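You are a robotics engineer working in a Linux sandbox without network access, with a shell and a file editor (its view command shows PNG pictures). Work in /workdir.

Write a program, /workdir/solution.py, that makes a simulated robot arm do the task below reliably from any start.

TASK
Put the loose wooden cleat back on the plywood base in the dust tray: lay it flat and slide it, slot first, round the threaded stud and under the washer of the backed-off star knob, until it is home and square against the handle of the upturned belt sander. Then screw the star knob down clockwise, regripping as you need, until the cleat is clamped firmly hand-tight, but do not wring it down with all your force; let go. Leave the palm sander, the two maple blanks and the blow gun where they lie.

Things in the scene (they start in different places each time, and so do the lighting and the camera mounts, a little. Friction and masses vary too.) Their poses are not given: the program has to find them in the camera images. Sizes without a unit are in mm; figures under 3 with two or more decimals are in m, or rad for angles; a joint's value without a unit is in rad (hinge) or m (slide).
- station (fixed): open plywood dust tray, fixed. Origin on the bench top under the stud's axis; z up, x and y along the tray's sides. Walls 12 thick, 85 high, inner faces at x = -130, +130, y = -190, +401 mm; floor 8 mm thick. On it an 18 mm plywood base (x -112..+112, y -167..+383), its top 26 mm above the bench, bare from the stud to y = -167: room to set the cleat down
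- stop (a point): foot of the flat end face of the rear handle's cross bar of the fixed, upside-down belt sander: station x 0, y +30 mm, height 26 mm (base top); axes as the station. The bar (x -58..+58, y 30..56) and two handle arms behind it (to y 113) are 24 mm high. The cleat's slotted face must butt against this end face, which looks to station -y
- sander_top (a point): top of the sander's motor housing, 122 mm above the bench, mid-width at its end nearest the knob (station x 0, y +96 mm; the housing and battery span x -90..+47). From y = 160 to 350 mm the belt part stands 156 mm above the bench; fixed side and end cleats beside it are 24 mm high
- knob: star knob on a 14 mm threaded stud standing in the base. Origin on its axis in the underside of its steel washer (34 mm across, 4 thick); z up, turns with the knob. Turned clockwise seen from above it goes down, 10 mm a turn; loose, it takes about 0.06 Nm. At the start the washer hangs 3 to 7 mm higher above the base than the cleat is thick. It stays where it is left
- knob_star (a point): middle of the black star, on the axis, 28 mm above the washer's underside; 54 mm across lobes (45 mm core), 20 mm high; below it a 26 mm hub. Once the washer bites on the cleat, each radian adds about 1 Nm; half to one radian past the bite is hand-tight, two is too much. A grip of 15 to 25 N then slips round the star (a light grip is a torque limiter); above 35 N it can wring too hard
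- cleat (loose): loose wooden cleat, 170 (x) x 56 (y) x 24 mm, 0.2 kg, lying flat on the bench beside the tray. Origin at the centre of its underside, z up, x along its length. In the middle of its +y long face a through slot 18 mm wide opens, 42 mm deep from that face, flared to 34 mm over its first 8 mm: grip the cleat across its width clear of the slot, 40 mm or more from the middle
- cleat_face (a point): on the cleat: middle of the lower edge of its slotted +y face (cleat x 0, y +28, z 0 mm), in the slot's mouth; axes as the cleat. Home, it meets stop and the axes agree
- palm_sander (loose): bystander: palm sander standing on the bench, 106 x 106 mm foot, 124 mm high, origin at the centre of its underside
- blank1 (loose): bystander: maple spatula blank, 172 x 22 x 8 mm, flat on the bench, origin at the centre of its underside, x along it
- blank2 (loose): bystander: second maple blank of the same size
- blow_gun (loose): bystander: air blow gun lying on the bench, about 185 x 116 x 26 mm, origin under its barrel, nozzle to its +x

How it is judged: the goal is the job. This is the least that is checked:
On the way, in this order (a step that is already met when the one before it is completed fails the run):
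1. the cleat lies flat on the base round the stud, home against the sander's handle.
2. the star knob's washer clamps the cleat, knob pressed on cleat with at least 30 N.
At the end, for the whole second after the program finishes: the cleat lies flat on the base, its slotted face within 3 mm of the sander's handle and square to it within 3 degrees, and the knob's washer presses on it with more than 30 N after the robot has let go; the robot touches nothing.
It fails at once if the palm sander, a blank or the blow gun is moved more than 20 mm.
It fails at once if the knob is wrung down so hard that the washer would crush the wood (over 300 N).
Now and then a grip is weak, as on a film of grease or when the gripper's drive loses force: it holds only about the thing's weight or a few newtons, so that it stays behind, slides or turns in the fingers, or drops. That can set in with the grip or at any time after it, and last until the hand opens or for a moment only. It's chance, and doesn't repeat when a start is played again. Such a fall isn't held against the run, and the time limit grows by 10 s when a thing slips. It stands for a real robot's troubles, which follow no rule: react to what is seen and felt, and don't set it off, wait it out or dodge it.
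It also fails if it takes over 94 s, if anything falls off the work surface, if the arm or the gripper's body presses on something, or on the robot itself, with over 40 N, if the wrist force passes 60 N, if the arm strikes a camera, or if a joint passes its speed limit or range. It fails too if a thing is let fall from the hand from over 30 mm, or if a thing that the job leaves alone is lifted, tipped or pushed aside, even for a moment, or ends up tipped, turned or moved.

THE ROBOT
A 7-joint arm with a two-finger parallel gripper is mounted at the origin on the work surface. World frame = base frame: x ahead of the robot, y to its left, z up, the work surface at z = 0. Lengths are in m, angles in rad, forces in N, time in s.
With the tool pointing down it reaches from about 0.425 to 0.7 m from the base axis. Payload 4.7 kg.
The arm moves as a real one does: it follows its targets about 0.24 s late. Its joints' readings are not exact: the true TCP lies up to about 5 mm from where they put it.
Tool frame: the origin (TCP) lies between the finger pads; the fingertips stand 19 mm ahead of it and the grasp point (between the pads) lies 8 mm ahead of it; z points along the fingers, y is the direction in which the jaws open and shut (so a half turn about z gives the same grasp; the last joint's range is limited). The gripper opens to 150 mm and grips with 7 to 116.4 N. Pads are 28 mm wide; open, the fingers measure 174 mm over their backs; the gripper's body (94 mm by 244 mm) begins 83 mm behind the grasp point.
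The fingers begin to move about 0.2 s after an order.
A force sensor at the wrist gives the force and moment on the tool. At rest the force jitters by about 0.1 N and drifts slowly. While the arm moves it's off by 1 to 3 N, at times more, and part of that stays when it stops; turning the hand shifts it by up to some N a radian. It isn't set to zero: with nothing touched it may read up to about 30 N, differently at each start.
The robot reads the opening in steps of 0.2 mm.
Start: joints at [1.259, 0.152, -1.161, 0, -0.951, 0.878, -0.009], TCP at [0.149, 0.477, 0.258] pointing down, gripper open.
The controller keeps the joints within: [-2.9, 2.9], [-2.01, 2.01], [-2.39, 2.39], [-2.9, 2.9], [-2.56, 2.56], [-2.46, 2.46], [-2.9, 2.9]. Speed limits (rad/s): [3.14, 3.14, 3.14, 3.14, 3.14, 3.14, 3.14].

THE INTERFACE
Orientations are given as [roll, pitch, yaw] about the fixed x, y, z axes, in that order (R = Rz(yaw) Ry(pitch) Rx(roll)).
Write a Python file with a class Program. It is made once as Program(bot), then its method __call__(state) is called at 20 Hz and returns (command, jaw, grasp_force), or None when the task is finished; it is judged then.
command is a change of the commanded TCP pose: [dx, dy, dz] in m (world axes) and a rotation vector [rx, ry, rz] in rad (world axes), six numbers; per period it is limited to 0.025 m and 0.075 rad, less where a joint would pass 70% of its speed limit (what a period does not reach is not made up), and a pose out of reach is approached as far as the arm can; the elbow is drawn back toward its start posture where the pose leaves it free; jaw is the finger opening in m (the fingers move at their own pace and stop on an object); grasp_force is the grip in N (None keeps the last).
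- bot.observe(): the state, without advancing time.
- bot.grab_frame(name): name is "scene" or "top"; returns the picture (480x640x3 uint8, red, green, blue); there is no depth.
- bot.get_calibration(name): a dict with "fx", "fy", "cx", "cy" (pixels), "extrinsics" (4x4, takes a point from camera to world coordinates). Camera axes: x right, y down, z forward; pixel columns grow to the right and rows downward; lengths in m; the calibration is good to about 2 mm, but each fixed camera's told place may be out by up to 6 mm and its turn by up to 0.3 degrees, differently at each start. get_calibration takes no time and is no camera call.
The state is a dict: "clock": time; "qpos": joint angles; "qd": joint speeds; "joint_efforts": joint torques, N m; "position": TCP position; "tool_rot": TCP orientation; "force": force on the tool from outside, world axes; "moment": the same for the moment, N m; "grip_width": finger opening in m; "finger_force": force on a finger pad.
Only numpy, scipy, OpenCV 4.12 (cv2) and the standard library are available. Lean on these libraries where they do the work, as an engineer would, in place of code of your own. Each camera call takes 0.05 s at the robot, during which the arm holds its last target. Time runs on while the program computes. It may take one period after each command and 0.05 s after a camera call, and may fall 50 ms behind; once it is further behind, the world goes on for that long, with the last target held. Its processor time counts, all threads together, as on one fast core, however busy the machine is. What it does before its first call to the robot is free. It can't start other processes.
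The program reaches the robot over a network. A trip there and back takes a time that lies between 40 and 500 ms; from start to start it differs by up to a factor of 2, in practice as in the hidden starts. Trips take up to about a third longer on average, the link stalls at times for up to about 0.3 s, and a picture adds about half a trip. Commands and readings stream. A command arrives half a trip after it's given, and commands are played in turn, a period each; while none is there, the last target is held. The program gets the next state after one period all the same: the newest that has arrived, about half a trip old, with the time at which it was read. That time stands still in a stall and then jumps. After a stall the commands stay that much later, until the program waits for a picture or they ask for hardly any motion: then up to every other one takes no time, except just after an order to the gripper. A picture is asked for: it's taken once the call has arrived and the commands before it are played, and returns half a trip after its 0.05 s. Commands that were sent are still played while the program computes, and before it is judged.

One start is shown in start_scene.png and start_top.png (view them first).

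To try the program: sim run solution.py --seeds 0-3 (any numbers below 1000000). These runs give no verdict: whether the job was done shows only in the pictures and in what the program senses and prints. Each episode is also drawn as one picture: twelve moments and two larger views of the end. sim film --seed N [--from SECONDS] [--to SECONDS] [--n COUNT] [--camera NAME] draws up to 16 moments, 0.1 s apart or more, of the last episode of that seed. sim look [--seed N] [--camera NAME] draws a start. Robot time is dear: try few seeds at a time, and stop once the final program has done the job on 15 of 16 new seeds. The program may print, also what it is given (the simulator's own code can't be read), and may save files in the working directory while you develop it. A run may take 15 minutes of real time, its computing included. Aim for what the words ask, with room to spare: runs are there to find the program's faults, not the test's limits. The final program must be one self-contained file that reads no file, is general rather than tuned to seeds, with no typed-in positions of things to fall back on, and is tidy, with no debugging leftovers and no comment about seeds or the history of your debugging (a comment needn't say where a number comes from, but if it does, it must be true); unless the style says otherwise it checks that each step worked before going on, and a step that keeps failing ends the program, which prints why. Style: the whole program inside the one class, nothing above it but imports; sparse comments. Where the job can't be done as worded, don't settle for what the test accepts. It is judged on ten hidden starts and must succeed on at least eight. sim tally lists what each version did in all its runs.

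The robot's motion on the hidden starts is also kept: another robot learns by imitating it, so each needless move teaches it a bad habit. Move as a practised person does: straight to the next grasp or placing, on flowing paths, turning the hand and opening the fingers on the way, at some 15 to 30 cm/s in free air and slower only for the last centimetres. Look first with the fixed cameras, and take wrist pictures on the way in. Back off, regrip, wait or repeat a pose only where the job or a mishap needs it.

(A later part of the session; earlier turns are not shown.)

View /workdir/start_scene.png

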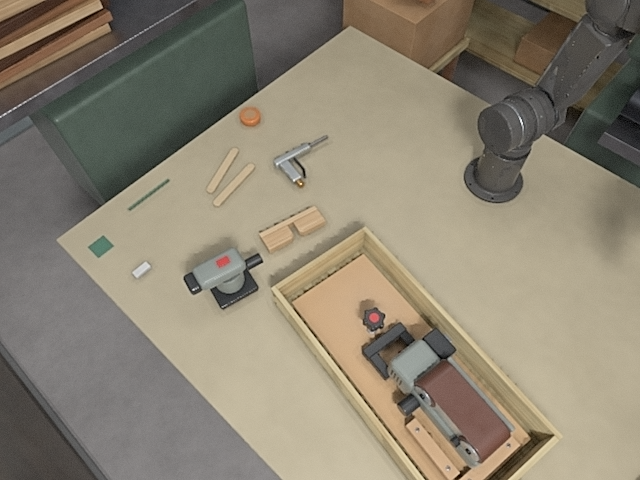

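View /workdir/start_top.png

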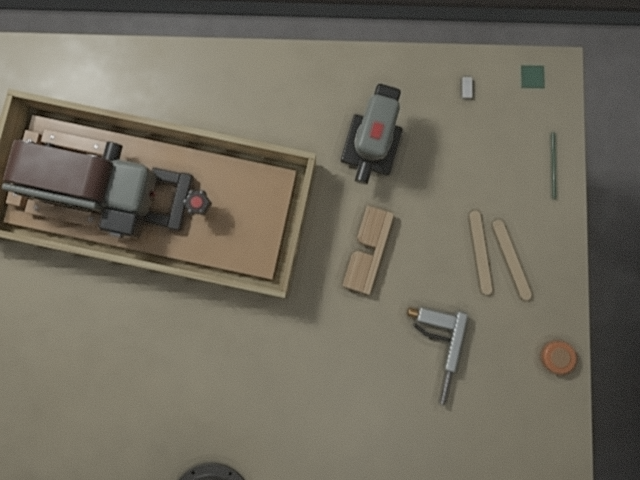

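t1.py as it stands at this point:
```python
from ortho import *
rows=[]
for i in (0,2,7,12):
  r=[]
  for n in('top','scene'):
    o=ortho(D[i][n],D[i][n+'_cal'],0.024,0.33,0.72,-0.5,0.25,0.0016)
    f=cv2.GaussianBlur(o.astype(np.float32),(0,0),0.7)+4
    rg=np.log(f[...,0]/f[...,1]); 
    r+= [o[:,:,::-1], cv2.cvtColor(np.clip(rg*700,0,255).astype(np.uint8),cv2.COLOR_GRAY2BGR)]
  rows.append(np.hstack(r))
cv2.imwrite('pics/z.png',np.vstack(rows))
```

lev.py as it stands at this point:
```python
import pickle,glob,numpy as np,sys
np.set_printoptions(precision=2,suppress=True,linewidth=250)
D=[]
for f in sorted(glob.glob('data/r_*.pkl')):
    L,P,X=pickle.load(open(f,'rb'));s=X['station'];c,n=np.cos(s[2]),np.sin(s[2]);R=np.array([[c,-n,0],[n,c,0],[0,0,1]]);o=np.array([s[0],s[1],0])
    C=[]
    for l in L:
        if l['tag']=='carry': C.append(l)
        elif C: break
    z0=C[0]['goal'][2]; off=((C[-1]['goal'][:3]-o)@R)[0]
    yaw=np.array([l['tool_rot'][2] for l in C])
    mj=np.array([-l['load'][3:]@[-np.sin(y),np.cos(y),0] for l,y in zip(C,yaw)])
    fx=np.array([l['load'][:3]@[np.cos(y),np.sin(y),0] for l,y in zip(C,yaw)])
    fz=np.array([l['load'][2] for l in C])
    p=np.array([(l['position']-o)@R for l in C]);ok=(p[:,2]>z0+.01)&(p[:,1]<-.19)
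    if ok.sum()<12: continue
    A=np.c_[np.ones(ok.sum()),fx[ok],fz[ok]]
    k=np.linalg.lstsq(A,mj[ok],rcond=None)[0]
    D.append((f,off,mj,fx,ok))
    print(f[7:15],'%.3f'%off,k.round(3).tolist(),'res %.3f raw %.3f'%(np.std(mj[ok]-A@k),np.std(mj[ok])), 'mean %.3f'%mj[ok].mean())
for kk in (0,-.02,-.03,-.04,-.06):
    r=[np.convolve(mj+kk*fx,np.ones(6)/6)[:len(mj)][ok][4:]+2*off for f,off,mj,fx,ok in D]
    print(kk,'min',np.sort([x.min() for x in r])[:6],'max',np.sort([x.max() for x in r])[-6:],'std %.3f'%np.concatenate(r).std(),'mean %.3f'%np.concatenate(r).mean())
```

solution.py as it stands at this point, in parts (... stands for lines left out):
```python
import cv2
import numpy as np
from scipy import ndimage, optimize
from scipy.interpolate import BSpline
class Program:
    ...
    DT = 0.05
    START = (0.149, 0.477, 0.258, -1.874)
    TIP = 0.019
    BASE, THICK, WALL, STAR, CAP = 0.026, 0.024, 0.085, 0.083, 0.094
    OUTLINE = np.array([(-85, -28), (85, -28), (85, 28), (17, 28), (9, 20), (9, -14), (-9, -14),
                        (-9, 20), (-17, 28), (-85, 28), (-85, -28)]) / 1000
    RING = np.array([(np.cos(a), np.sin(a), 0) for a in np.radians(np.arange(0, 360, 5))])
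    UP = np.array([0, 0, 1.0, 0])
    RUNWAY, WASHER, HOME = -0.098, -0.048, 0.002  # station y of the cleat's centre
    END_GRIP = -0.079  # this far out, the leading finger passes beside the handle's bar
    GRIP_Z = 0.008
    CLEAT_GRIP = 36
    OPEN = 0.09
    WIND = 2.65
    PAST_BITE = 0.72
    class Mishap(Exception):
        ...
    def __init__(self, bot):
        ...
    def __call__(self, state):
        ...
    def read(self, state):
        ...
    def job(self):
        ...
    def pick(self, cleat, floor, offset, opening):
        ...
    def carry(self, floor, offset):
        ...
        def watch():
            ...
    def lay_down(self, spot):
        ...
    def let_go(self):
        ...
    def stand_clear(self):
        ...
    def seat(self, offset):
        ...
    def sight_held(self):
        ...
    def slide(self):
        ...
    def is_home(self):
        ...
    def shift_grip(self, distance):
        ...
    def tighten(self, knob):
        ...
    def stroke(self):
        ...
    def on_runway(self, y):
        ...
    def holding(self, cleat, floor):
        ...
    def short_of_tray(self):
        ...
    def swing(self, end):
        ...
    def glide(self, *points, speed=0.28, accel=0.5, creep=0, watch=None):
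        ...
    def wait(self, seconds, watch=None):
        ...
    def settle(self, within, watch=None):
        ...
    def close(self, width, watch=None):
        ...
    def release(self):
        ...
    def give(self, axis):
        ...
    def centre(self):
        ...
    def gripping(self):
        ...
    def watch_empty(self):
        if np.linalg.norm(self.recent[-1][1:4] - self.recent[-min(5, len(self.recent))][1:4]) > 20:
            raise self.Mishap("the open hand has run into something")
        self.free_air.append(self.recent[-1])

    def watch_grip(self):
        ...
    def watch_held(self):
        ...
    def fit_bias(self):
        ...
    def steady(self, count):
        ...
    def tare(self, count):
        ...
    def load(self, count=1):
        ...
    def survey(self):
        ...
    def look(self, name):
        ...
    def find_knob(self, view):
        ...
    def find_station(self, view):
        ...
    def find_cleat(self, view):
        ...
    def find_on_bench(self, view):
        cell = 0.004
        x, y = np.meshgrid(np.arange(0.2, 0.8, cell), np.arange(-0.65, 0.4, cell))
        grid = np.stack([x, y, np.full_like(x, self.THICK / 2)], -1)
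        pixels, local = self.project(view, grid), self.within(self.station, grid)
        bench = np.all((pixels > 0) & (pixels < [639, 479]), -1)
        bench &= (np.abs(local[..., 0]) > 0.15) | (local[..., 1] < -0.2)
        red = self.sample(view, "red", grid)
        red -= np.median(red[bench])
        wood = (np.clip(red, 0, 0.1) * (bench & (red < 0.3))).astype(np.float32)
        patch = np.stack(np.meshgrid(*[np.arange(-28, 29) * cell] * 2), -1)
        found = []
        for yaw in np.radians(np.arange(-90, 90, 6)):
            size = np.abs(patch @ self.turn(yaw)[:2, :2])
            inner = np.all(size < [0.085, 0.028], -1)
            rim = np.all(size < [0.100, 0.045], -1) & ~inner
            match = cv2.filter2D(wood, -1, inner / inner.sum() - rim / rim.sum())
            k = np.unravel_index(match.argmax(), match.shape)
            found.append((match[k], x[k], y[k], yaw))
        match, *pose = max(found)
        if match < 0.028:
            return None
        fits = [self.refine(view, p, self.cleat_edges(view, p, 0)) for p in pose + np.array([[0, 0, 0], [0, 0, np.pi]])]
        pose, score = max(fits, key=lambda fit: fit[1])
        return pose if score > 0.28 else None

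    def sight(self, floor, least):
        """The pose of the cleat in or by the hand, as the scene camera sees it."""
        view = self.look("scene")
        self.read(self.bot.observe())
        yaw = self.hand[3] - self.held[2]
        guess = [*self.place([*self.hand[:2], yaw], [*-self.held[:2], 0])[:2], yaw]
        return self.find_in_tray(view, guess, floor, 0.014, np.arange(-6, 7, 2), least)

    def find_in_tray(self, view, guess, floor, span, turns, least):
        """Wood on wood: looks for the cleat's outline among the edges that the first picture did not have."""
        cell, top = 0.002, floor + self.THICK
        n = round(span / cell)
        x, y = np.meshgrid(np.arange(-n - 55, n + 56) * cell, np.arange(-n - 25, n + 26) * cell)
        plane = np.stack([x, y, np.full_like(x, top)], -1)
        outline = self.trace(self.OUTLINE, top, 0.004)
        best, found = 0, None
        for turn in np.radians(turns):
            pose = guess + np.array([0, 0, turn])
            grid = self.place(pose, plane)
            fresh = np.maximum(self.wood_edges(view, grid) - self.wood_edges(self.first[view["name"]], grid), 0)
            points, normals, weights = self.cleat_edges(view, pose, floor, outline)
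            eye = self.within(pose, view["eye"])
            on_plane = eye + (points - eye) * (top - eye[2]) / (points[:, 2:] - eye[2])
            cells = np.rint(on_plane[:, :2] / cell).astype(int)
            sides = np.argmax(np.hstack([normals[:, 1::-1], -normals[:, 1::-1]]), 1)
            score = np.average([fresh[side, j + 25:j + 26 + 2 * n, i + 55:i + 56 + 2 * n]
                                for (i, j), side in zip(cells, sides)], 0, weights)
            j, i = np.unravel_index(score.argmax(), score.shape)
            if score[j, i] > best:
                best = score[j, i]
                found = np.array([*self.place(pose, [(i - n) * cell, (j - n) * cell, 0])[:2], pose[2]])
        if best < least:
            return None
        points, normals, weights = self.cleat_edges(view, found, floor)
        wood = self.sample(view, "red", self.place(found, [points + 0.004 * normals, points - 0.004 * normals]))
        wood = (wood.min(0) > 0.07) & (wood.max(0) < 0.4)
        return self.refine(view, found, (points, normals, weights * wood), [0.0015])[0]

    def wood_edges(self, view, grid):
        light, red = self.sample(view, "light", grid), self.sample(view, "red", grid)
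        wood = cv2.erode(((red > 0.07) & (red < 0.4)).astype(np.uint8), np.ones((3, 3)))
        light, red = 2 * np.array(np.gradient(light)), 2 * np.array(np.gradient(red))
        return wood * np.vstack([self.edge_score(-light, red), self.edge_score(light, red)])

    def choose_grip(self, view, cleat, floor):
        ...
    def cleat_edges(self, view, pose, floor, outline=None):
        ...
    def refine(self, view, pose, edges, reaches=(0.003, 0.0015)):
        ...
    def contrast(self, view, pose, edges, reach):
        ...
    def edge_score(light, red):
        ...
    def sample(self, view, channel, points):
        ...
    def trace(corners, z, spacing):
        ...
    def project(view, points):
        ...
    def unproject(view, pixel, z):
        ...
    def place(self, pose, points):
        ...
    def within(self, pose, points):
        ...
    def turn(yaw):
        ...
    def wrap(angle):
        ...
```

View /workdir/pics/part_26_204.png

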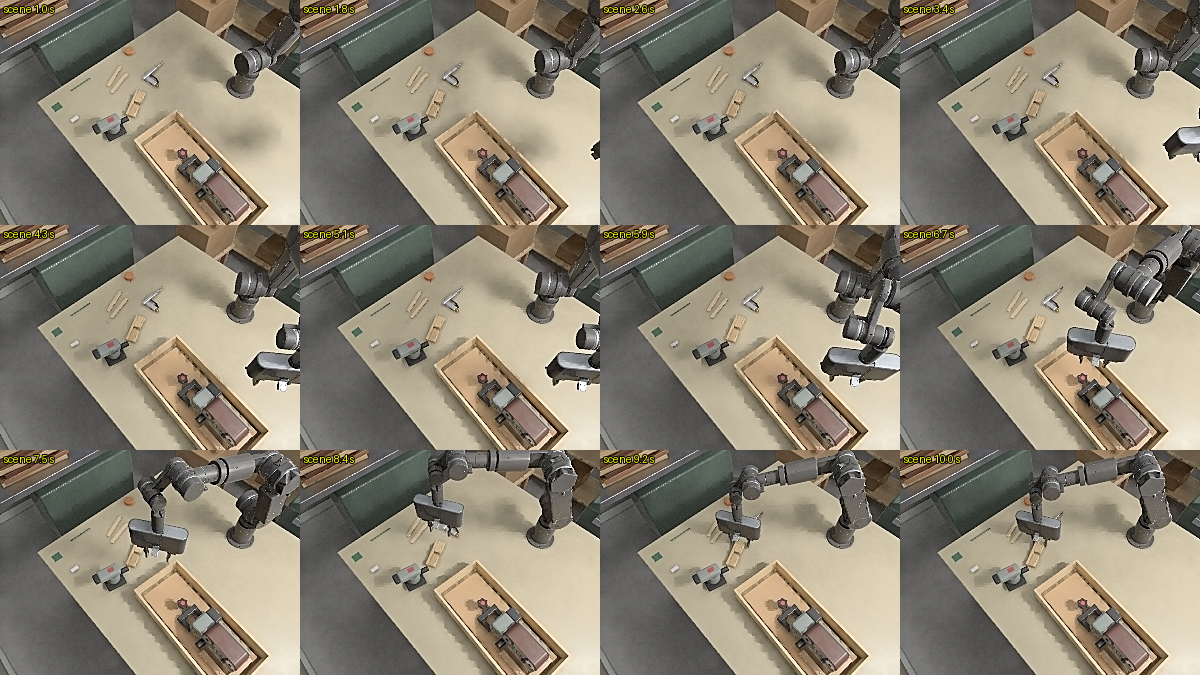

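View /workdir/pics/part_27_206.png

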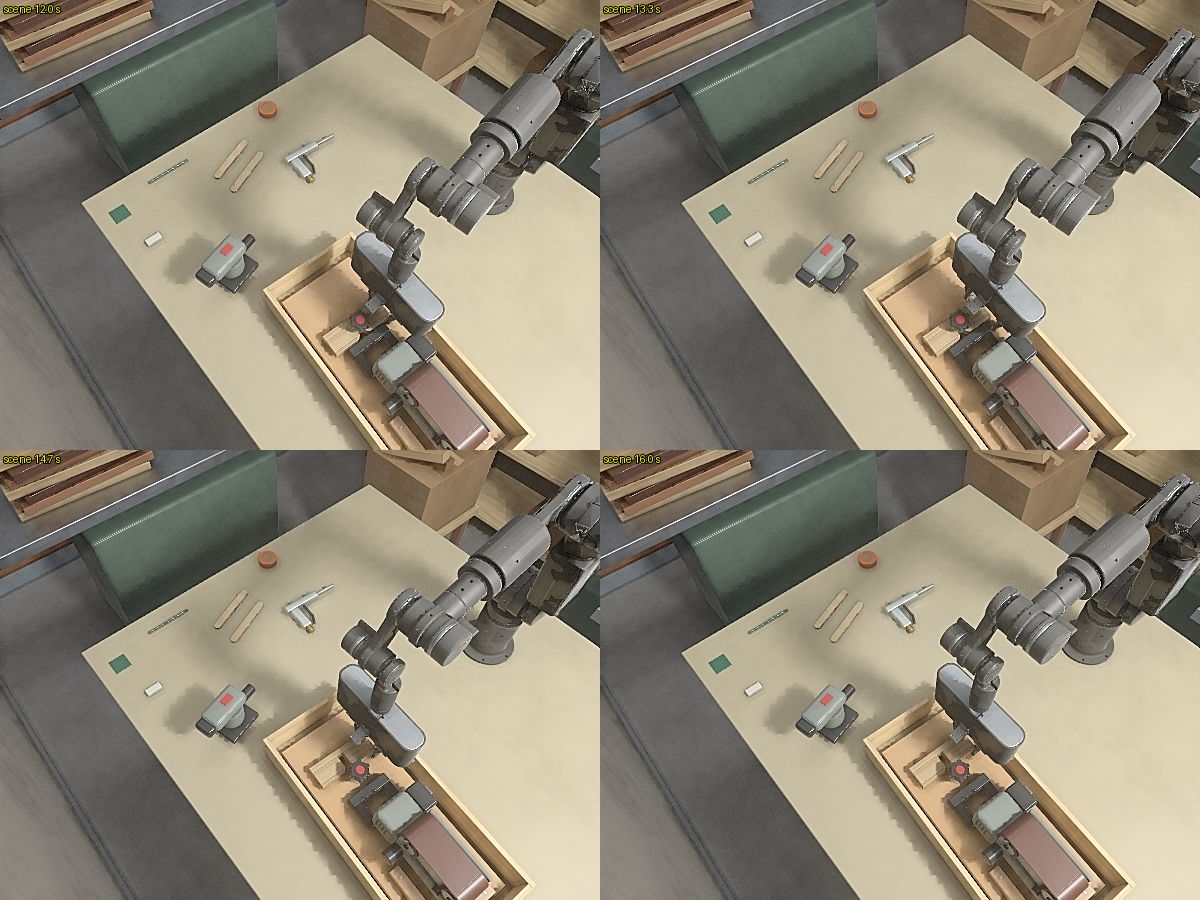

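```bash
cd /workdir && python3 - <<'E'
s=open('solution.py').read()
a='''        if np.linalg.norm(self.recent[-1][1:4] - self.recent[-min(5, len(self.recent))][1:4]) > 20:
'''
assert a in s
s=s.replace(a,'''        # A stalling link jerks the hand sideways, so sideways jolts count for less.
        if np.linalg.norm((self.recent[-1] - self.recent[-5:][0])[1:4] * [0.5, 0.5, 1]) > 18:
''')
open('solution.py','w').write(s)
E
cat >> devtail.py <<'E'
_sight = Base.sight
def sight(s, floor, least):
    c = _sight(s, floor, least)
    if s.tag == 'home' and c is not None: print('gaps', 1e3*(s.HOME - s.within(s.station, s.place(c, [[-.058,0,0],[0, 0, 0], [0.058, 0, 0]]))[:, 1]))
    return c
Program.sight = sight
E
sim film --seed 206 --from 11.6 --to 13.1 --n 4 --camera scene; sim film --seed 206 --from 18 --to 19.5 --n 4 --camera scene; cat solution.py devtail.py > dev.py; sim run dev.py --seeds 206
python3 - <<'E'
import cv2,numpy as np,glob
R=[]
for f in sorted(glob.glob('pics/part_*_206.png'))[-2:]:
    im=cv2.imread(f); R.append(np.hstack([cv2.resize(im[y+285:y+375,x+315:x+405],None,fx=4.5,fy=4.5,interpolation=cv2.INTER_CUBIC) for y in(0,450) for x in(0,600)]))
cv2.imwrite('pics/z.png',np.vstack(R))
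E
```

View /workdir/pics/z.png

```text
picture: /workdir/pics/part_28_206.png
picture: /workdir/pics/part_29_206.png
seed 206: ran (24.88 s, 0.69 s of it while the program computed)
  peaks (forces smoothed over 0.04 s; joint_speed as a share of its limit): {'wrist_N': 25.36, 'joint_speed': 0.45}
  printed:
    held [ 3.5 -0.   1.9] short -0.5
    gaps [-0.1  0.2  0.5]
    peak 1.08 q7 0.78
    done at 21.7333
    FINAL [1.4 3.4] -0.1
    data/r_20467036.pkl
seed 206 drawn, picture: /workdir/pics/film_80_206.png
1 run
```

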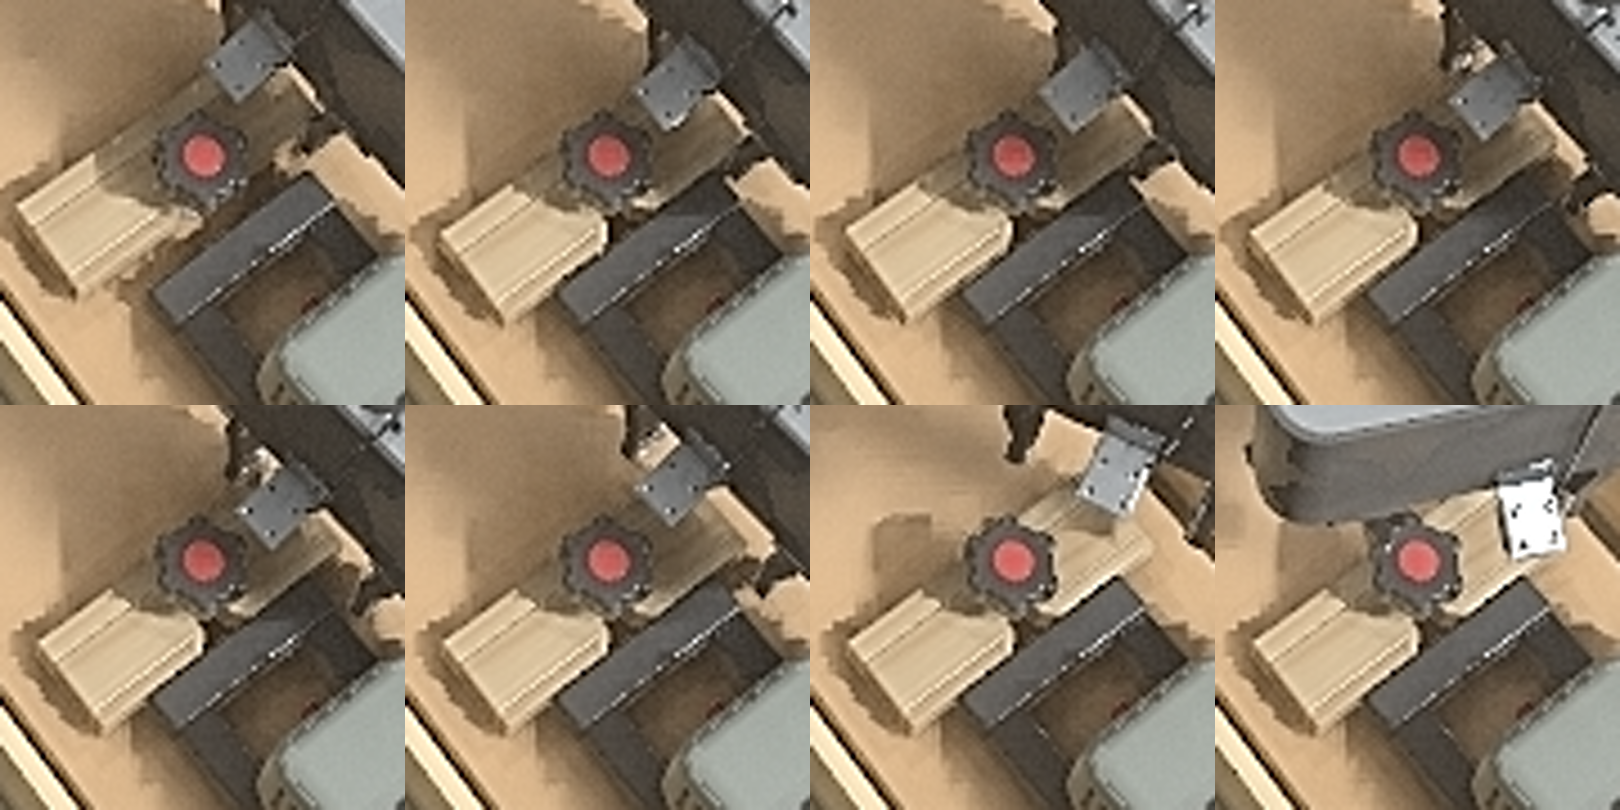

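```bash
cd /workdir && python3 -m py_compile solution.py && awk 'length>120' solution.py; grep -n -A4 "def watch_empty" solution.py; sim tally | tail -3; sim run solution.py --seeds 300-307 | grep -v drawn; sim tally | tail -1
```

```text
379:    def watch_empty(self):
380-        # A stalling link jerks the hand sideways, so sideways jolts count for less.
381-        if np.linalg.norm((self.recent[-1] - self.recent[-5:][0])[1:4] * [0.5, 0.5, 1]) > 18:
382-            raise self.Mishap("the open hand has run into something")
383-        self.free_air.append(self.recent[-1])
version 23, solution.py: 8 runs, on seeds 200-207; peak wrist force 23 N, highest fall 0 mm, largest shift of a thing to be left alone 0 mm
version 24, dev.py: 1 runs, on seeds 206; peak wrist force 25 N, highest fall 0 mm, largest shift of a thing to be left alone 0 mm
The program as it stands hasn't run.
seed 300: ran (1.88 s, 0.36 s of it while the program computed)
  peaks (forces smoothed over 0.04 s; joint_speed as a share of its limit): {'wrist_N': 0.1, 'joint_speed': 0.0}
  printed:
    Stopped: the cleat is not to be seen lying flat on the bench or on the base
seed 301: ran (22.78 s, 0.49 s of it while the program computed)
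  peaks (forces smoothed over 0.04 s; joint_speed as a share of its limit): {'wrist_N': 13.67, 'joint_speed': 0.44}
seed 302: ran (24.18 s, 0.64 s of it while the program computed)
  peaks (forces smoothed over 0.04 s; joint_speed as a share of its limit): {'wrist_N': 19.65, 'joint_speed': 0.45}
seed 303: ran (24.22 s, 0.5 s of it while the program computed)
  peaks (forces smoothed over 0.04 s; joint_speed as a share of its limit): {'wrist_N': 17.47, 'joint_speed': 0.44}
seed 304: ran (22.8 s, 0.32 s of it while the program computed)
  peaks (forces smoothed over 0.04 s; joint_speed as a share of its limit): {'wrist_N': 17.0, 'joint_speed': 0.44}
seed 305: ran (25.24 s, 0.27 s of it while the program computed)
  peaks (forces smoothed over 0.04 s; joint_speed as a share of its limit): {'wrist_N': 20.82, 'joint_speed': 0.45}
seed 306: ran (23.43 s, 0.47 s of it while the program computed)
  peaks (forces smoothed over 0.04 s; joint_speed as a share of its limit): {'wrist_N': 17.64, 'joint_speed': 0.45}
seed 307: ran (41.0 s, 0.88 s of it while the program computed)
  peaks (forces smoothed over 0.04 s; joint_speed as a share of its limit): {'wrist_N': 23.63, 'joint_speed': 0.45}
  printed:
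    Mishap: the cleat is turning in the fingers
8 run
version 25, solution.py as it stands: 8 runs, on seeds 300-307; peak wrist force 24 N, highest fall 0 mm, largest shift of a thing to be left alone 0 mm
```

```bash
cd /workdir && sim run dev.py --seeds 300 | tee /tmp/o.txt; cat t10.py; cat off.py | head -40; ls data | head -60; python3 - <<'E'
import pickle,re,cv2,numpy as np
f=re.search(r'data/r_\d+.pkl',open('/tmp/o.txt').read()).group()
P=pickle.load(open(f,'rb'))[1]
cv2.imwrite('pics/z.png',np.hstack([P['start',n][0][...,::-1] for n in('top','scene')]))
E
```

View /workdir/pics/z.png

```text
seed 300: ran (1.99 s, 0.23 s of it while the program computed)
  peaks (forces smoothed over 0.04 s; joint_speed as a share of its limit): {'wrist_N': 0.1, 'joint_speed': 0.0}
  printed:
    MISHAP the cleat is not to be seen lying flat on the bench or on the base
    FINAL none
    data/r_20820105.pkl
1 run
from off import *
from ortho import D
np.set_printoptions(precision=1,suppress=True,linewidth=200)
for d in D:
    class B:
        def grab_frame(s,n): return d[n]
        def get_calibration(s,n): return d[n+'_cal']
    p=Program(B());v=p.survey();c,f=p.find_cleat(v);S=[1e3,1e3,57.3]
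    sh=p.shift['top']
    print((p.station-sh)*S,sh[:2]*1e3,(c-sh)*S,'%.3f'%p.dbg,p.choose_grip(v,c,f))
import pickle,numpy as np,cv2,importlib,solution
from solution import Program
class FB:
    def grab_frame(s,n): return s.im
    def get_calibration(s,n): return s.c
def mk(X):
    b=FB();p=Program(b);p.station=X['station'];p.shift=X['shift']
    def view(k,v):
        b.im,b.c=v[0],v[1];return p.look(k[1])
    return p,view
exp.pkl
exp0.pkl
lift.pkl
p_1799216882925.pkl
p_1799216883300.pkl
p_1799216883956.pkl
p_1799216883982.pkl
p_1799216901399.pkl
p_1799216901682.pkl
p_1799216901736.pkl
p_1799216901866.pkl
p_1799216905070.pkl
p_1799216905301.pkl
p_1799216905958.pkl
p_1799216906264.pkl
p_1799216909134.pkl
p_1799216910001.pkl
p_1799216911089.pkl
p_1799216911302.pkl
p_1799216912783.pkl
p_1799216913879.pkl
p_1799216914524.pkl
p_1799216915030.pkl
r_17847744.pkl
r_18071367.pkl
r_18073541.pkl
r_18073604.pkl
r_18075444.pkl
r_18620114.pkl
r_18620239.pkl
r_18621002.pkl
r_18659333.pkl
r_18835812.pkl
r_18839617.pkl
r_18840159.pkl
r_18846703.pkl
r_18871541.pkl
r_18871811.pkl
r_19045237.pkl
r_19237382.pkl
r_19248559.pkl
r_19249903.pkl
r_19498534.pkl
r_19500555.pkl
r_19501231.pkl
r_19504194.pkl
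r_19647262.pkl
r_19919862.pkl
r_20222862.pkl
r_20234154.pkl
r_20235664.pkl
r_20302997.pkl
r_20467036.pkl
r_20820105.pkl
```

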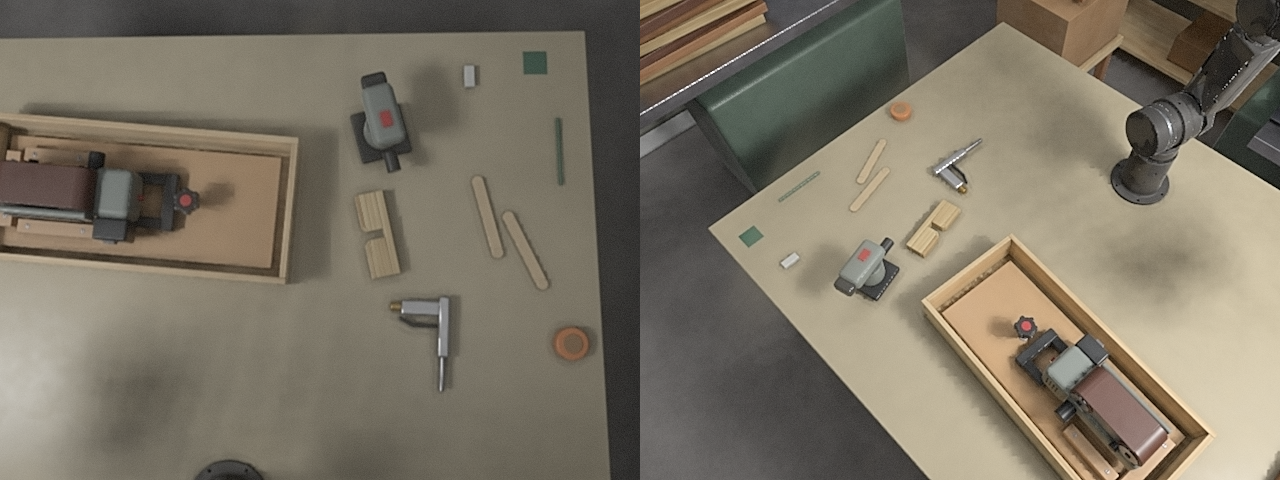

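```bash
cd /workdir && head -12 ortho.py; time sim look --seed 400 --camera top; sim look --seed 400 --camera scene; sim look --seed 300 --camera top; python3 -c "
import cv2,glob
for f in glob.glob('pics/*400*')+glob.glob('pics/*look*'): print(f,cv2.imread(f).shape)"
cat > starts.py <<'E'
import pickle,glob,numpy as np
from ortho import D
S=[('p%d'%i,{n:(d[n],d[n+'_cal']) for n in('top','scene')}) for i,d in enumerate(D)]
for f in sorted(glob.glob('data/r_*.pkl')):
    P=pickle.load(open(f,'rb'))[1]
    if ('start','top') in P and f>'data/r_194': S.append((f[7:15],{n:P['start',n][:2] for n in('top','scene')}))
class B:
    def __init__(s,d): s.d=d
    def grab_frame(s,n): return s.d[n][0]
    def get_calibration(s,n): return s.d[n][1]
E
cat > t20.py <<'E'
from starts import *
src=open('solution.py').read().replace("if match < 0.028:","self.m=match\n        if False:").replace("return pose if score > 0.28 else None","self.sc=(score,min(f[1] for f in fits)); return pose")
ns={};exec(src,ns)
for name,d in S:
    p=ns['Program'](B(d));v=p.survey();c=p.find_on_bench(v)
    x,y=np.meshgrid(np.r_[-.075:-.025:.004,.025:.075:.004],np.arange(-.02,.02,.004));g=p.place(c,np.stack([x,y,x*0+.024],-1))
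    rim=p.place(c,p.trace([(-.11,-.055),(.11,-.055),(.11,.055),(-.11,.055),(-.11,-.055)],0,.01)[0])
    print(name,'match %.3f score %.2f %.2f'%(p.m,*p.sc),' '.join('%s %.3f (%.3f)'%(k,np.median(p.sample(v,k,g))-np.median(p.sample(v,k,rim)),np.median(p.sample(v,k,g))) for k in('red','warm','light')))
E
python3 t20.py
```

```text
import pickle,glob,cv2,numpy as np
D=[pickle.load(open(f,'rb')) for f in sorted(glob.glob('data/p_*.pkl'))]
def proj(c,P):
    T=np.linalg.inv(c['extrinsics']);q=P@T[:3,:3].T+T[:3,3]
    return np.stack([c['fx']*q[...,0]/q[...,2]+c['cx'],c['fy']*q[...,1]/q[...,2]+c['cy']],-1)
def ortho(im,c,z,x0,x1,y0,y1,r):
    X,Y=np.meshgrid(np.arange(x1,x0,-r),np.arange(y1,y0,-r),indexing='ij')
    uv=proj(c,np.stack([X,Y,X*0+z],-1)).astype(np.float32)
    return cv2.remap(im,uv[...,0],uv[...,1],cv2.INTER_CUBIC)
if __name__=='__main__':
  d=D[2]
  a=cv2.resize(d['top'][110:330,90:450,::-1],None,fx=4,fy=4,interpolation=cv2.INTER_CUBIC)
picture: /workdir/pics/look_3.png
picture: /workdir/pics/look_4.png
picture: /workdir/pics/look_5.png
pics/look_5.png (480, 640, 3)
pics/look_4.png (480, 640, 3)
pics/look_3.png (480, 640, 3)
pics/look_1.png (480, 640, 3)
pics/look_2.png (480, 640, 3)
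p0 match 0.053 score 0.46 0.37 red 0.077 (0.118) warm 0.141 (0.318) light 0.027 (4.909)
p1 match 0.057 score 0.59 0.48 red 0.087 (0.135) warm 0.151 (0.330) light 0.133 (4.855)
p2 match 0.054 score 0.54 0.46 red 0.084 (0.127) warm 0.145 (0.320) light 0.055 (4.876)
p3 match 0.063 score 0.53 0.45 red 0.114 (0.164) warm 0.157 (0.342) light 0.225 (4.854)
p4 match 0.065 score 0.57 0.47 red 0.110 (0.160) warm 0.188 (0.362) light -0.041 (4.813)
p5 match 0.064 score 0.50 0.42 red 0.098 (0.146) warm 0.156 (0.338) light -0.027 (4.781)
p6 match 0.048 score 0.52 0.44 red 0.068 (0.104) warm 0.118 (0.285) light -0.018 (4.843)
p7 match 0.062 score 0.53 0.42 red 0.089 (0.133) warm 0.137 (0.307) light 0.011 (4.847)
p8 match 0.065 score 0.46 0.40 red 0.122 (0.175) warm 0.182 (0.374) light -0.059 (4.779)
p9 match 0.064 score 0.59 0.48 red 0.101 (0.153) warm 0.157 (0.355) light 0.164 (4.918)
p10 match 0.063 score 0.43 0.37 red 0.102 (0.153) warm 0.169 (0.354) light -0.035 (4.782)
p11 match 0.063 score 0.42 0.35 red 0.103 (0.148) warm 0.151 (0.335) light 0.026 (4.854)
p12 match 0.062 score 0.55 0.44 red 0.088 (0.135) warm 0.138 (0.314) light 0.109 (4.784)
p13 match 0.053 score 0.50 0.38 red 0.079 (0.118) warm 0.140 (0.304) light -0.006 (4.842)
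p14 match 0.043 score 0.36 0.30 red 0.064 (0.111) warm 0.109 (0.291) light -0.037 (4.812)
p15 match 0.062 score 0.46 0.38 red 0.093 (0.137) warm 0.163 (0.332) light -0.107 (4.753)
p16 match 0.062 score 0.47 0.39 red 0.088 (0.132) warm 0.165 (0.341) light -0.071 (4.778)
p17 match 0.048 score 0.41 0.33 red 0.073 (0.118) warm 0.122 (0.292) light 0.017 (4.863)
p18 match 0.051 score 0.35 0.30 red 0.073 (0.108) warm 0.150 (0.319) light -0.105 (4.731)
p19 match 0.064 score 0.52 0.44 red 0.110 (0.157) warm 0.176 (0.352) light -0.088 (4.729)
19498534 match 0.065 score 0.51 0.41 red 0.101 (0.145) warm 0.153 (0.325) light -0.076 (4.749)
19500555 match 0.045 score 0.55 0.47 red 0.065 (0.119) warm 0.109 (0.289) light 0.116 (4.852)
19501231 match 0.040 score 0.54 0.43 red 0.059 (0.098) warm 0.131 (0.300) light -0.034 (4.823)
19504194 match 0.044 score 0.37 0.32 red 0.069 (0.121) warm 0.128 (0.303) light -0.047 (4.765)
19647262 match 0.062 score 0.46 0.38 red 0.093 (0.137) warm 0.163 (0.332) light -0.107 (4.753)
19919862 match 0.058 score 0.40 0.34 red 0.087 (0.131) warm 0.138 (0.316) light 0.006 (4.775)
20222862 match 0.050 score 0.36 0.29 red 0.072 (0.114) warm 0.142 (0.320) light -0.046 (4.778)
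20234154 match 0.060 score 0.44 0.37 red 0.099 (0.149) warm 0.167 (0.353) light -0.013 (4.825)
20235664 match 0.046 score 0.47 0.39 red 0.073 (0.110) warm 0.154 (0.310) light 0.028 (4.838)
20302997 match 0.050 score 0.36 0.29 red 0.072 (0.114) warm 0.142 (0.320) light -0.046 (4.778)
20467036 match 0.040 score 0.35 0.29 red 0.064 (0.106) warm 0.117 (0.291) light -0.084 (4.757)
20820105 match 0.027 score 0.37 0.30 red 0.042 (0.091) warm 0.110 (0.291) light 0.054 (4.884)

real	0m4.282s
user	0m0.050s
sys	0m0.026s
```

```bash
cd /workdir && mkdir -p looks && for s in $(seq 500 599); do for c in top scene; do f=$(sim look --seed $s --camera $c | awk '{print $NF}'); mv $f looks/${s}_$c.png; done; done; ls looks | wc -l; python3 - <<'E'
import pickle,cv2,numpy as np
P=pickle.load(open('data/r_20820105.pkl','rb'))[1]
print(np.abs(P['start','top'][0][...,::-1].astype(int)-cv2.imread('pics/look_5.png')).mean())
E
```

```text
200
2.6280403645833332
```

```bash
cd /workdir && cat > t21.py <<'E'
from starts import *
import cv2,sys
from solution import Program
cal={n:S[0][1][n][1] for n in('top','scene')}
E=np.mean([d['top'][1]['extrinsics'] for _,d in S],0); u,_,vt=np.linalg.svd(E[:3,:3]);E[:3,:3]=u@vt; cal['top']=dict(cal['top'],extrinsics=E)
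E=np.mean([d['scene'][1]['extrinsics'] for _,d in S],0); u,_,vt=np.linalg.svd(E[:3,:3]);E[:3,:3]=u@vt; cal['scene']=dict(cal['scene'],extrinsics=E)
ALL=S+[(str(s),{n:(cv2.imread(f'looks/{s}_{n}.png')[...,::-1].copy(),cal[n]) for n in cal}) for s in range(500,600)]
def matches(p,view,wr,ww,clip):
    cell=.004;x,y=np.meshgrid(np.arange(.2,.8,cell),np.arange(-.65,.4,cell));grid=np.stack([x,y,np.full_like(x,.012)],-1)
    px,local=p.project(view,grid),p.within(p.station,grid)
    bench=np.all((px>0)&(px<[639,479]),-1)&((np.abs(local[...,0])>.15)|(local[...,1]<-.2))
    red=p.sample(view,'red',grid);warm=p.sample(view,'warm',grid);red-=np.median(red[bench]);warm-=np.median(warm[bench])
    wood=(np.clip(wr*red+ww*warm,0,clip)*(bench&(red<.3))).astype(np.float32)
    patch=np.stack(np.meshgrid(*[np.arange(-28,29)*cell]*2),-1);M=[]
    for yaw in np.radians(np.arange(-90,90,6)):
        size=np.abs(patch@p.turn(yaw)[:2,:2]);inner=np.all(size<[.085,.028],-1);rim=np.all(size<[.1,.045],-1)&~inner
        M.append(cv2.filter2D(wood,-1,inner/inner.sum()-rim/rim.sum()))
    M=np.max(M,0);k=np.unravel_index(M.argmax(),M.shape)
    o=np.hypot(x-x[k],y-y[k])>.11
    return M[k],M[o].max(),x[k],y[k]
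if __name__=='__main__':
  np.set_printoptions(precision=3,suppress=True,linewidth=200)
  V=[(1,0,.1),(0,1,.15),(.5,.5,.12),(.5,.5,.08),(1,0,.06)];R=[]
  for name,d in ALL:
    p=Program(B(d));v=p.look('top');p.station=p.find_station(v);R.append([matches(p,v,*w) for w in V])
  R=np.array(R)
  for i,w in enumerate(V):
    print(w,'true min',np.sort(R[:,i,0])[:5],'false max',np.sort(R[:,i,1])[-4:],'ratio',np.sort(R[:,i,0]/R[:,i,1])[:4],'disagree',(np.hypot(*(R[:,i,2:]-R[:,2,2:]).T)>.02).sum())
E
python3 t21.py
```

```text
(1, 0, 0.1) true min [0.027 0.033 0.037 0.039 0.04 ] false max [0.024 0.027 0.03  0.035] ratio [1.375 1.543 1.551 1.736] disagree 0
(0, 1, 0.15) true min [0.062 0.065 0.067 0.067 0.068] false max [0.044 0.048 0.054 0.063] ratio [1.387 1.418 1.613 1.676] disagree 0
(0.5, 0.5, 0.12) true min [0.048 0.054 0.054 0.054 0.054] false max [0.035 0.041 0.042 0.043] ratio [1.405 1.702 1.767 1.777] disagree 0
(0.5, 0.5, 0.08) true min [0.037 0.038 0.039 0.04  0.04 ] false max [0.033 0.034 0.041 0.042] ratio [1.146 1.163 1.274 1.287] disagree 0
(1, 0, 0.06) true min [0.027 0.029 0.03  0.031 0.031] false max [0.024 0.024 0.027 0.03 ] ratio [1.219 1.248 1.459 1.466] disagree 0
```

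```bash
cd /workdir && python3 - <<'E'
s=open('solution.py').read()
a=s[s.index('        red = self.sample(view, "red", grid)\n        red -= np.median'):s.index("        patch = np.stack(")]
s=s.replace(a,'''        red, warm = (tint - np.median(tint[bench]) for tint in (self.sample(view, c, grid) for c in ("red", "warm")))
        wood = (np.clip((red + warm) / 2, 0, 0.12) * (bench & (red < 0.3))).astype(np.float32)
''').replace("if match < 0.028:","if match < 0.033:")
open('solution.py','w').write(s)
E
awk 'length>120' solution.py; cat > t22.py <<'E'
from t21 import *
src=open('solution.py').read().replace("if match < 0.033:","self.m=match\n        if False:").replace("return pose if score > 0.28 else None","self.sc=(score,min(f[1] for f in fits)); return pose")
ns={};exec(src,ns);R=[];G={}
for name,d in ALL:
    p=ns['Program'](B(d));row=[]
    for n in('scene','top'):
        v=p.look(n);p.station=p.find_station(v);st=p.station;c=p.find_on_bench(v)
        x,y=np.meshgrid(np.r_[-.075:-.025:.004,.025:.075:.004],np.arange(-.02,.02,.004));g=p.place(c,np.stack([x,y,x*0+.024],-1))
        red=p.sample(v,'red',g);row+=[np.median(red),np.percentile(red,10),st[2]]
    try: gr=p.choose_grip(v,c,0)
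    except Exception as e: gr=str(e);print(name,e)
    G[gr]=G.get(gr,0)+1
    R.append([*row,p.m,p.sc[0],p.sc[0]-p.sc[1],p.wrap(c[2]-st[2])])
R=np.array(R);np.set_printoptions(precision=3,suppress=True,linewidth=200)
for i,k in enumerate('scene_red scene_p10 syaw top_red top_p10 tyaw match score flipmargin relyaw'.split()):
    o=np.argsort(R[:,i]);print(k,R[o[:5],i],[ALL[j][0] for j in o[:3]],R[o[-3:],i])
print('yaw diff',np.abs(p.wrap(R[:,2]-R[:,5])).max(),G)
E
python3 t22.py
```

```text
scene_red [0.077 0.094 0.096 0.098 0.102] ['516', '519', '526'] [0.188 0.193 0.195]
scene_p10 [0.063 0.065 0.068 0.069 0.07 ] ['526', '543', '516'] [0.173 0.174 0.176]
syaw [-0.23  -0.219 -0.199 -0.197 -0.196] ['598', '576', '525'] [0.196 0.209 0.214]
top_red [0.091 0.095 0.098 0.103 0.104] ['20820105', '599', '19501231'] [0.17  0.171 0.175]
top_p10 [0.082 0.088 0.09  0.09  0.09 ] ['20820105', '599', '19501231'] [0.158 0.158 0.159]
tyaw [-0.204 -0.197 -0.191 -0.191 -0.189] ['556', 'p3', '538'] [0.21  0.213 0.219]
match [0.048 0.054 0.054 0.054 0.054] ['20820105', '556', '515'] [0.078 0.079 0.079]
score [0.308 0.335 0.339 0.349 0.353] ['579', '512', '545'] [0.608 0.623 0.643]
flipmargin [0.055 0.057 0.06  0.061 0.061] ['19504194', 'p18', '588'] [0.117 0.122 0.162]
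relyaw [-2.791 -0.658 -0.656 -0.63  -0.587] ['504', '545', '511'] [0.538 0.567 0.62 ]
yaw diff 0.09084585432405268 {(-0.079, 0.09): 92, (-0.042, 0.09): 5, (-0.052, 0.09): 34, (-0.079, 0.078): 1}
```

```bash
cd /workdir && cat > t23.py <<'E'
from t21 import *
T=[]
for name,d in ALL:
    if name not in sys.argv[1:]: continue
    p=Program(B(d));v=p.look('top');p.station=p.find_station(v);c=p.find_on_bench(v)
    fits=[p.refine(v,q,p.cleat_edges(v,q,0)) for q in c+np.array([[0,0,0],[0,0,np.pi]])];print(name,p.station,c,[f[1] for f in fits])
    px=p.project(v,p.place(c,np.c_[p.OUTLINE,np.full(11,.024)]));m=px.mean(0).astype(int)
    im=cv2.resize(d['top'][0][m[1]-70:m[1]+70,m[0]-60:m[0]+60,::-1],None,fx=4,fy=4,interpolation=cv2.INTER_CUBIC);o=im.copy()
    cv2.polylines(o,[((px-m+[60,70]+.5)*4).astype(np.int32)],True,(0,0,255));T.append(np.vstack([im,o]))
cv2.imwrite('pics/z.png',np.hstack(T))
E
python3 t23.py 504 579 516
```

View /workdir/pics/z.png

```text
504 [0.53315828 0.05227575 0.07482953] [ 0.53105649 -0.26676866  3.56670742] [np.float64(0.5548047782829255), np.float64(0.6465040530084122)]
516 [ 5.11585704e-01  8.85196972e-02 -2.16564229e-04] [ 0.50046547 -0.34677837  0.24062308] [np.float64(0.42054919661357837), np.float64(0.33544087644358583)]
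579 [ 0.57034227  0.08812479 -0.06117187] [ 0.49931372 -0.34167594  0.13177614] [np.float64(0.33977552232028907), np.float64(0.2689964457641046)]
```

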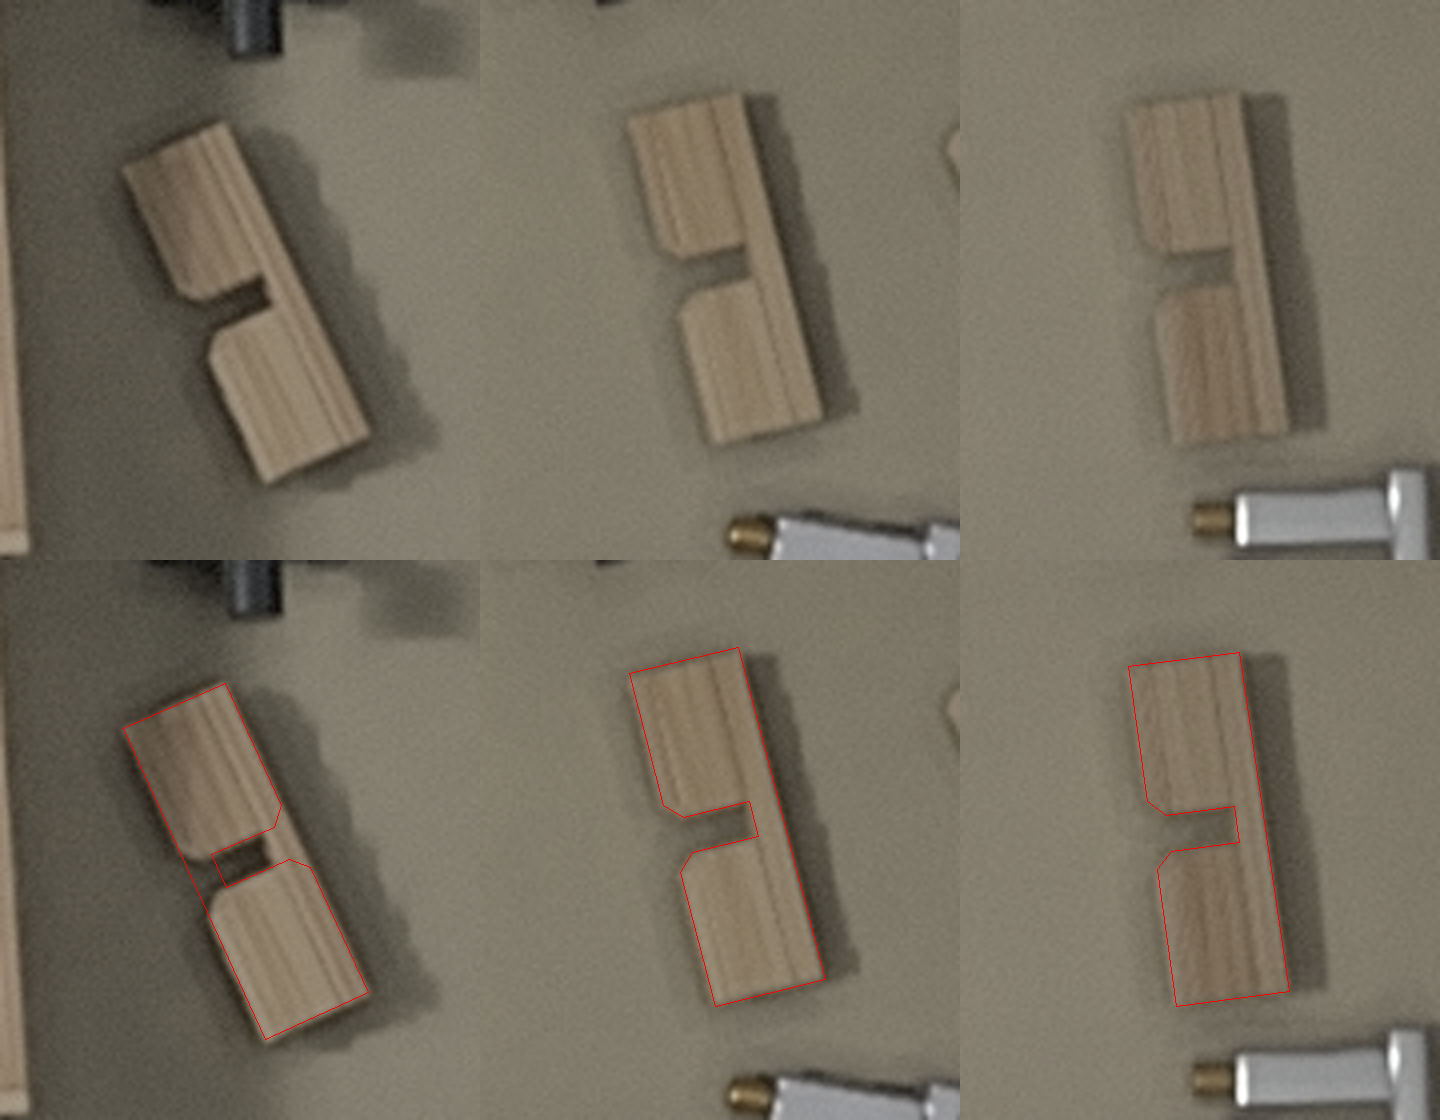

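```bash
cd /workdir && cp solution.py before.py && python3 - <<'E'
s=open('solution.py').read()
a=s[s.index("        fits = [self.refine(view, p, self.cleat_edges(view, p, 0))"):s.index("    def sight(self")]
s=s.replace(a,'''        pose = np.array(pose)
        for _ in range(2):
            ways = pose, pose + [0, 0, np.pi]
            fits = [self.refine(view, way, self.cleat_edges(view, way, 0)) for way in ways]
            pose, score = max(fits, key=lambda fit: fit[1])
        return pose if score > 0.25 else None

''')
s=s.replace("wood.min(0) > 0.07","wood.min(0) > 0.055").replace("(red > 0.07)","(red > 0.055)")
open('solution.py','w').write(s)
E
sed -i 's/score > 0.28/score > 0.25/' t22.py; python3 t22.py | tail -5
cat > t24.py <<'E'
import pickle,glob,numpy as np,solution,before
from starts import B
np.set_printoptions(precision=1,suppress=True,linewidth=200)
for f in sorted(glob.glob('data/r_*.pkl')):
    if f<'data/r_192': continue
    L,P,X=pickle.load(open(f,'rb'));out=[]
    for k,(im,cal,st) in P.items():
        if not k[0].startswith(('sight','home')): continue
        r=[]
        for M in(before,solution):
            b=B({n:P['start',n][:2] for n in('top','scene')});p=M.Program(b);p.survey();b.d={'scene':(im,cal)};v=p.look('scene')
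            yaw=st['tool_rot'][2]+np.pi;g=[*p.place([*st['position'][:2],yaw],[.079,0,0])[:2],yaw]
            c=p.find_in_tray(v,g,max(st['position'][2]-.027,.026),.014,np.arange(-6,7,2),.28 if k[0][0]=='s' else .2);r.append(c)
        out.append(None if r[0] is None or r[1] is None else (r[1]-r[0])*[1e3,1e3,57.3])
    print(f[7:15],*out)
E
python3 t24.py
```

```text
match [0.048 0.054 0.054 0.054 0.054] ['20820105', '556', '515'] [0.078 0.079 0.079]
score [0.335 0.339 0.34  0.349 0.353] ['512', '545', '579'] [0.623 0.643 0.647]
flipmargin [0.056 0.06  0.061 0.061 0.062] ['19504194', '588', '551'] [0.114 0.116 0.117]
relyaw [-0.658 -0.656 -0.631 -0.587 -0.548] ['545', '511', '585'] [0.539 0.567 0.62 ]
yaw diff 0.09084585432405268 {(-0.079, 0.09): 92, (-0.042, 0.09): 5, (-0.052, 0.09): 34, (-0.079, 0.078): 1}
19237382 [-0.  0. -0.] [-0.7  0.5 -0.4]
19248559 [0.1 0.  0.1] [ 0. -0.  0.]
19249903 [ 0.  -0.2  0.2] [ 0. -0. -0.] [ 0.1 -0.   0. ]
19498534 [0. 0. 0.] [ 0. -0.  0.]
19500555 [0. 0. 0.] [-0.  -0.1 -0. ]
19501231 [0. 0. 0.] [-0.2 -0.4  0.4]
19504194 [0.  0.1 0. ] [0.1 0.  0. ]
19647262 [ 0. -0.  0.] [0. 0. 0.]
19919862 [-0.1 -0.1 -0. ] [ 0. -0. -0.]
20222862 [ 0.1 -0.1  0.2] [ 0. -0.  0.]
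20234154 [-0.  -0.1  0. ] [-0.1  0.3 -0.3]
20235664 [ 0.   0.  -0.1] [-0.  -0.1  0.2]
20302997 [ 0.  -0.1  0.2] [ 0. -0.  0.]
20467036 [-0.3 -0.  -0.1] [0. 0. 0.]
20820105
```

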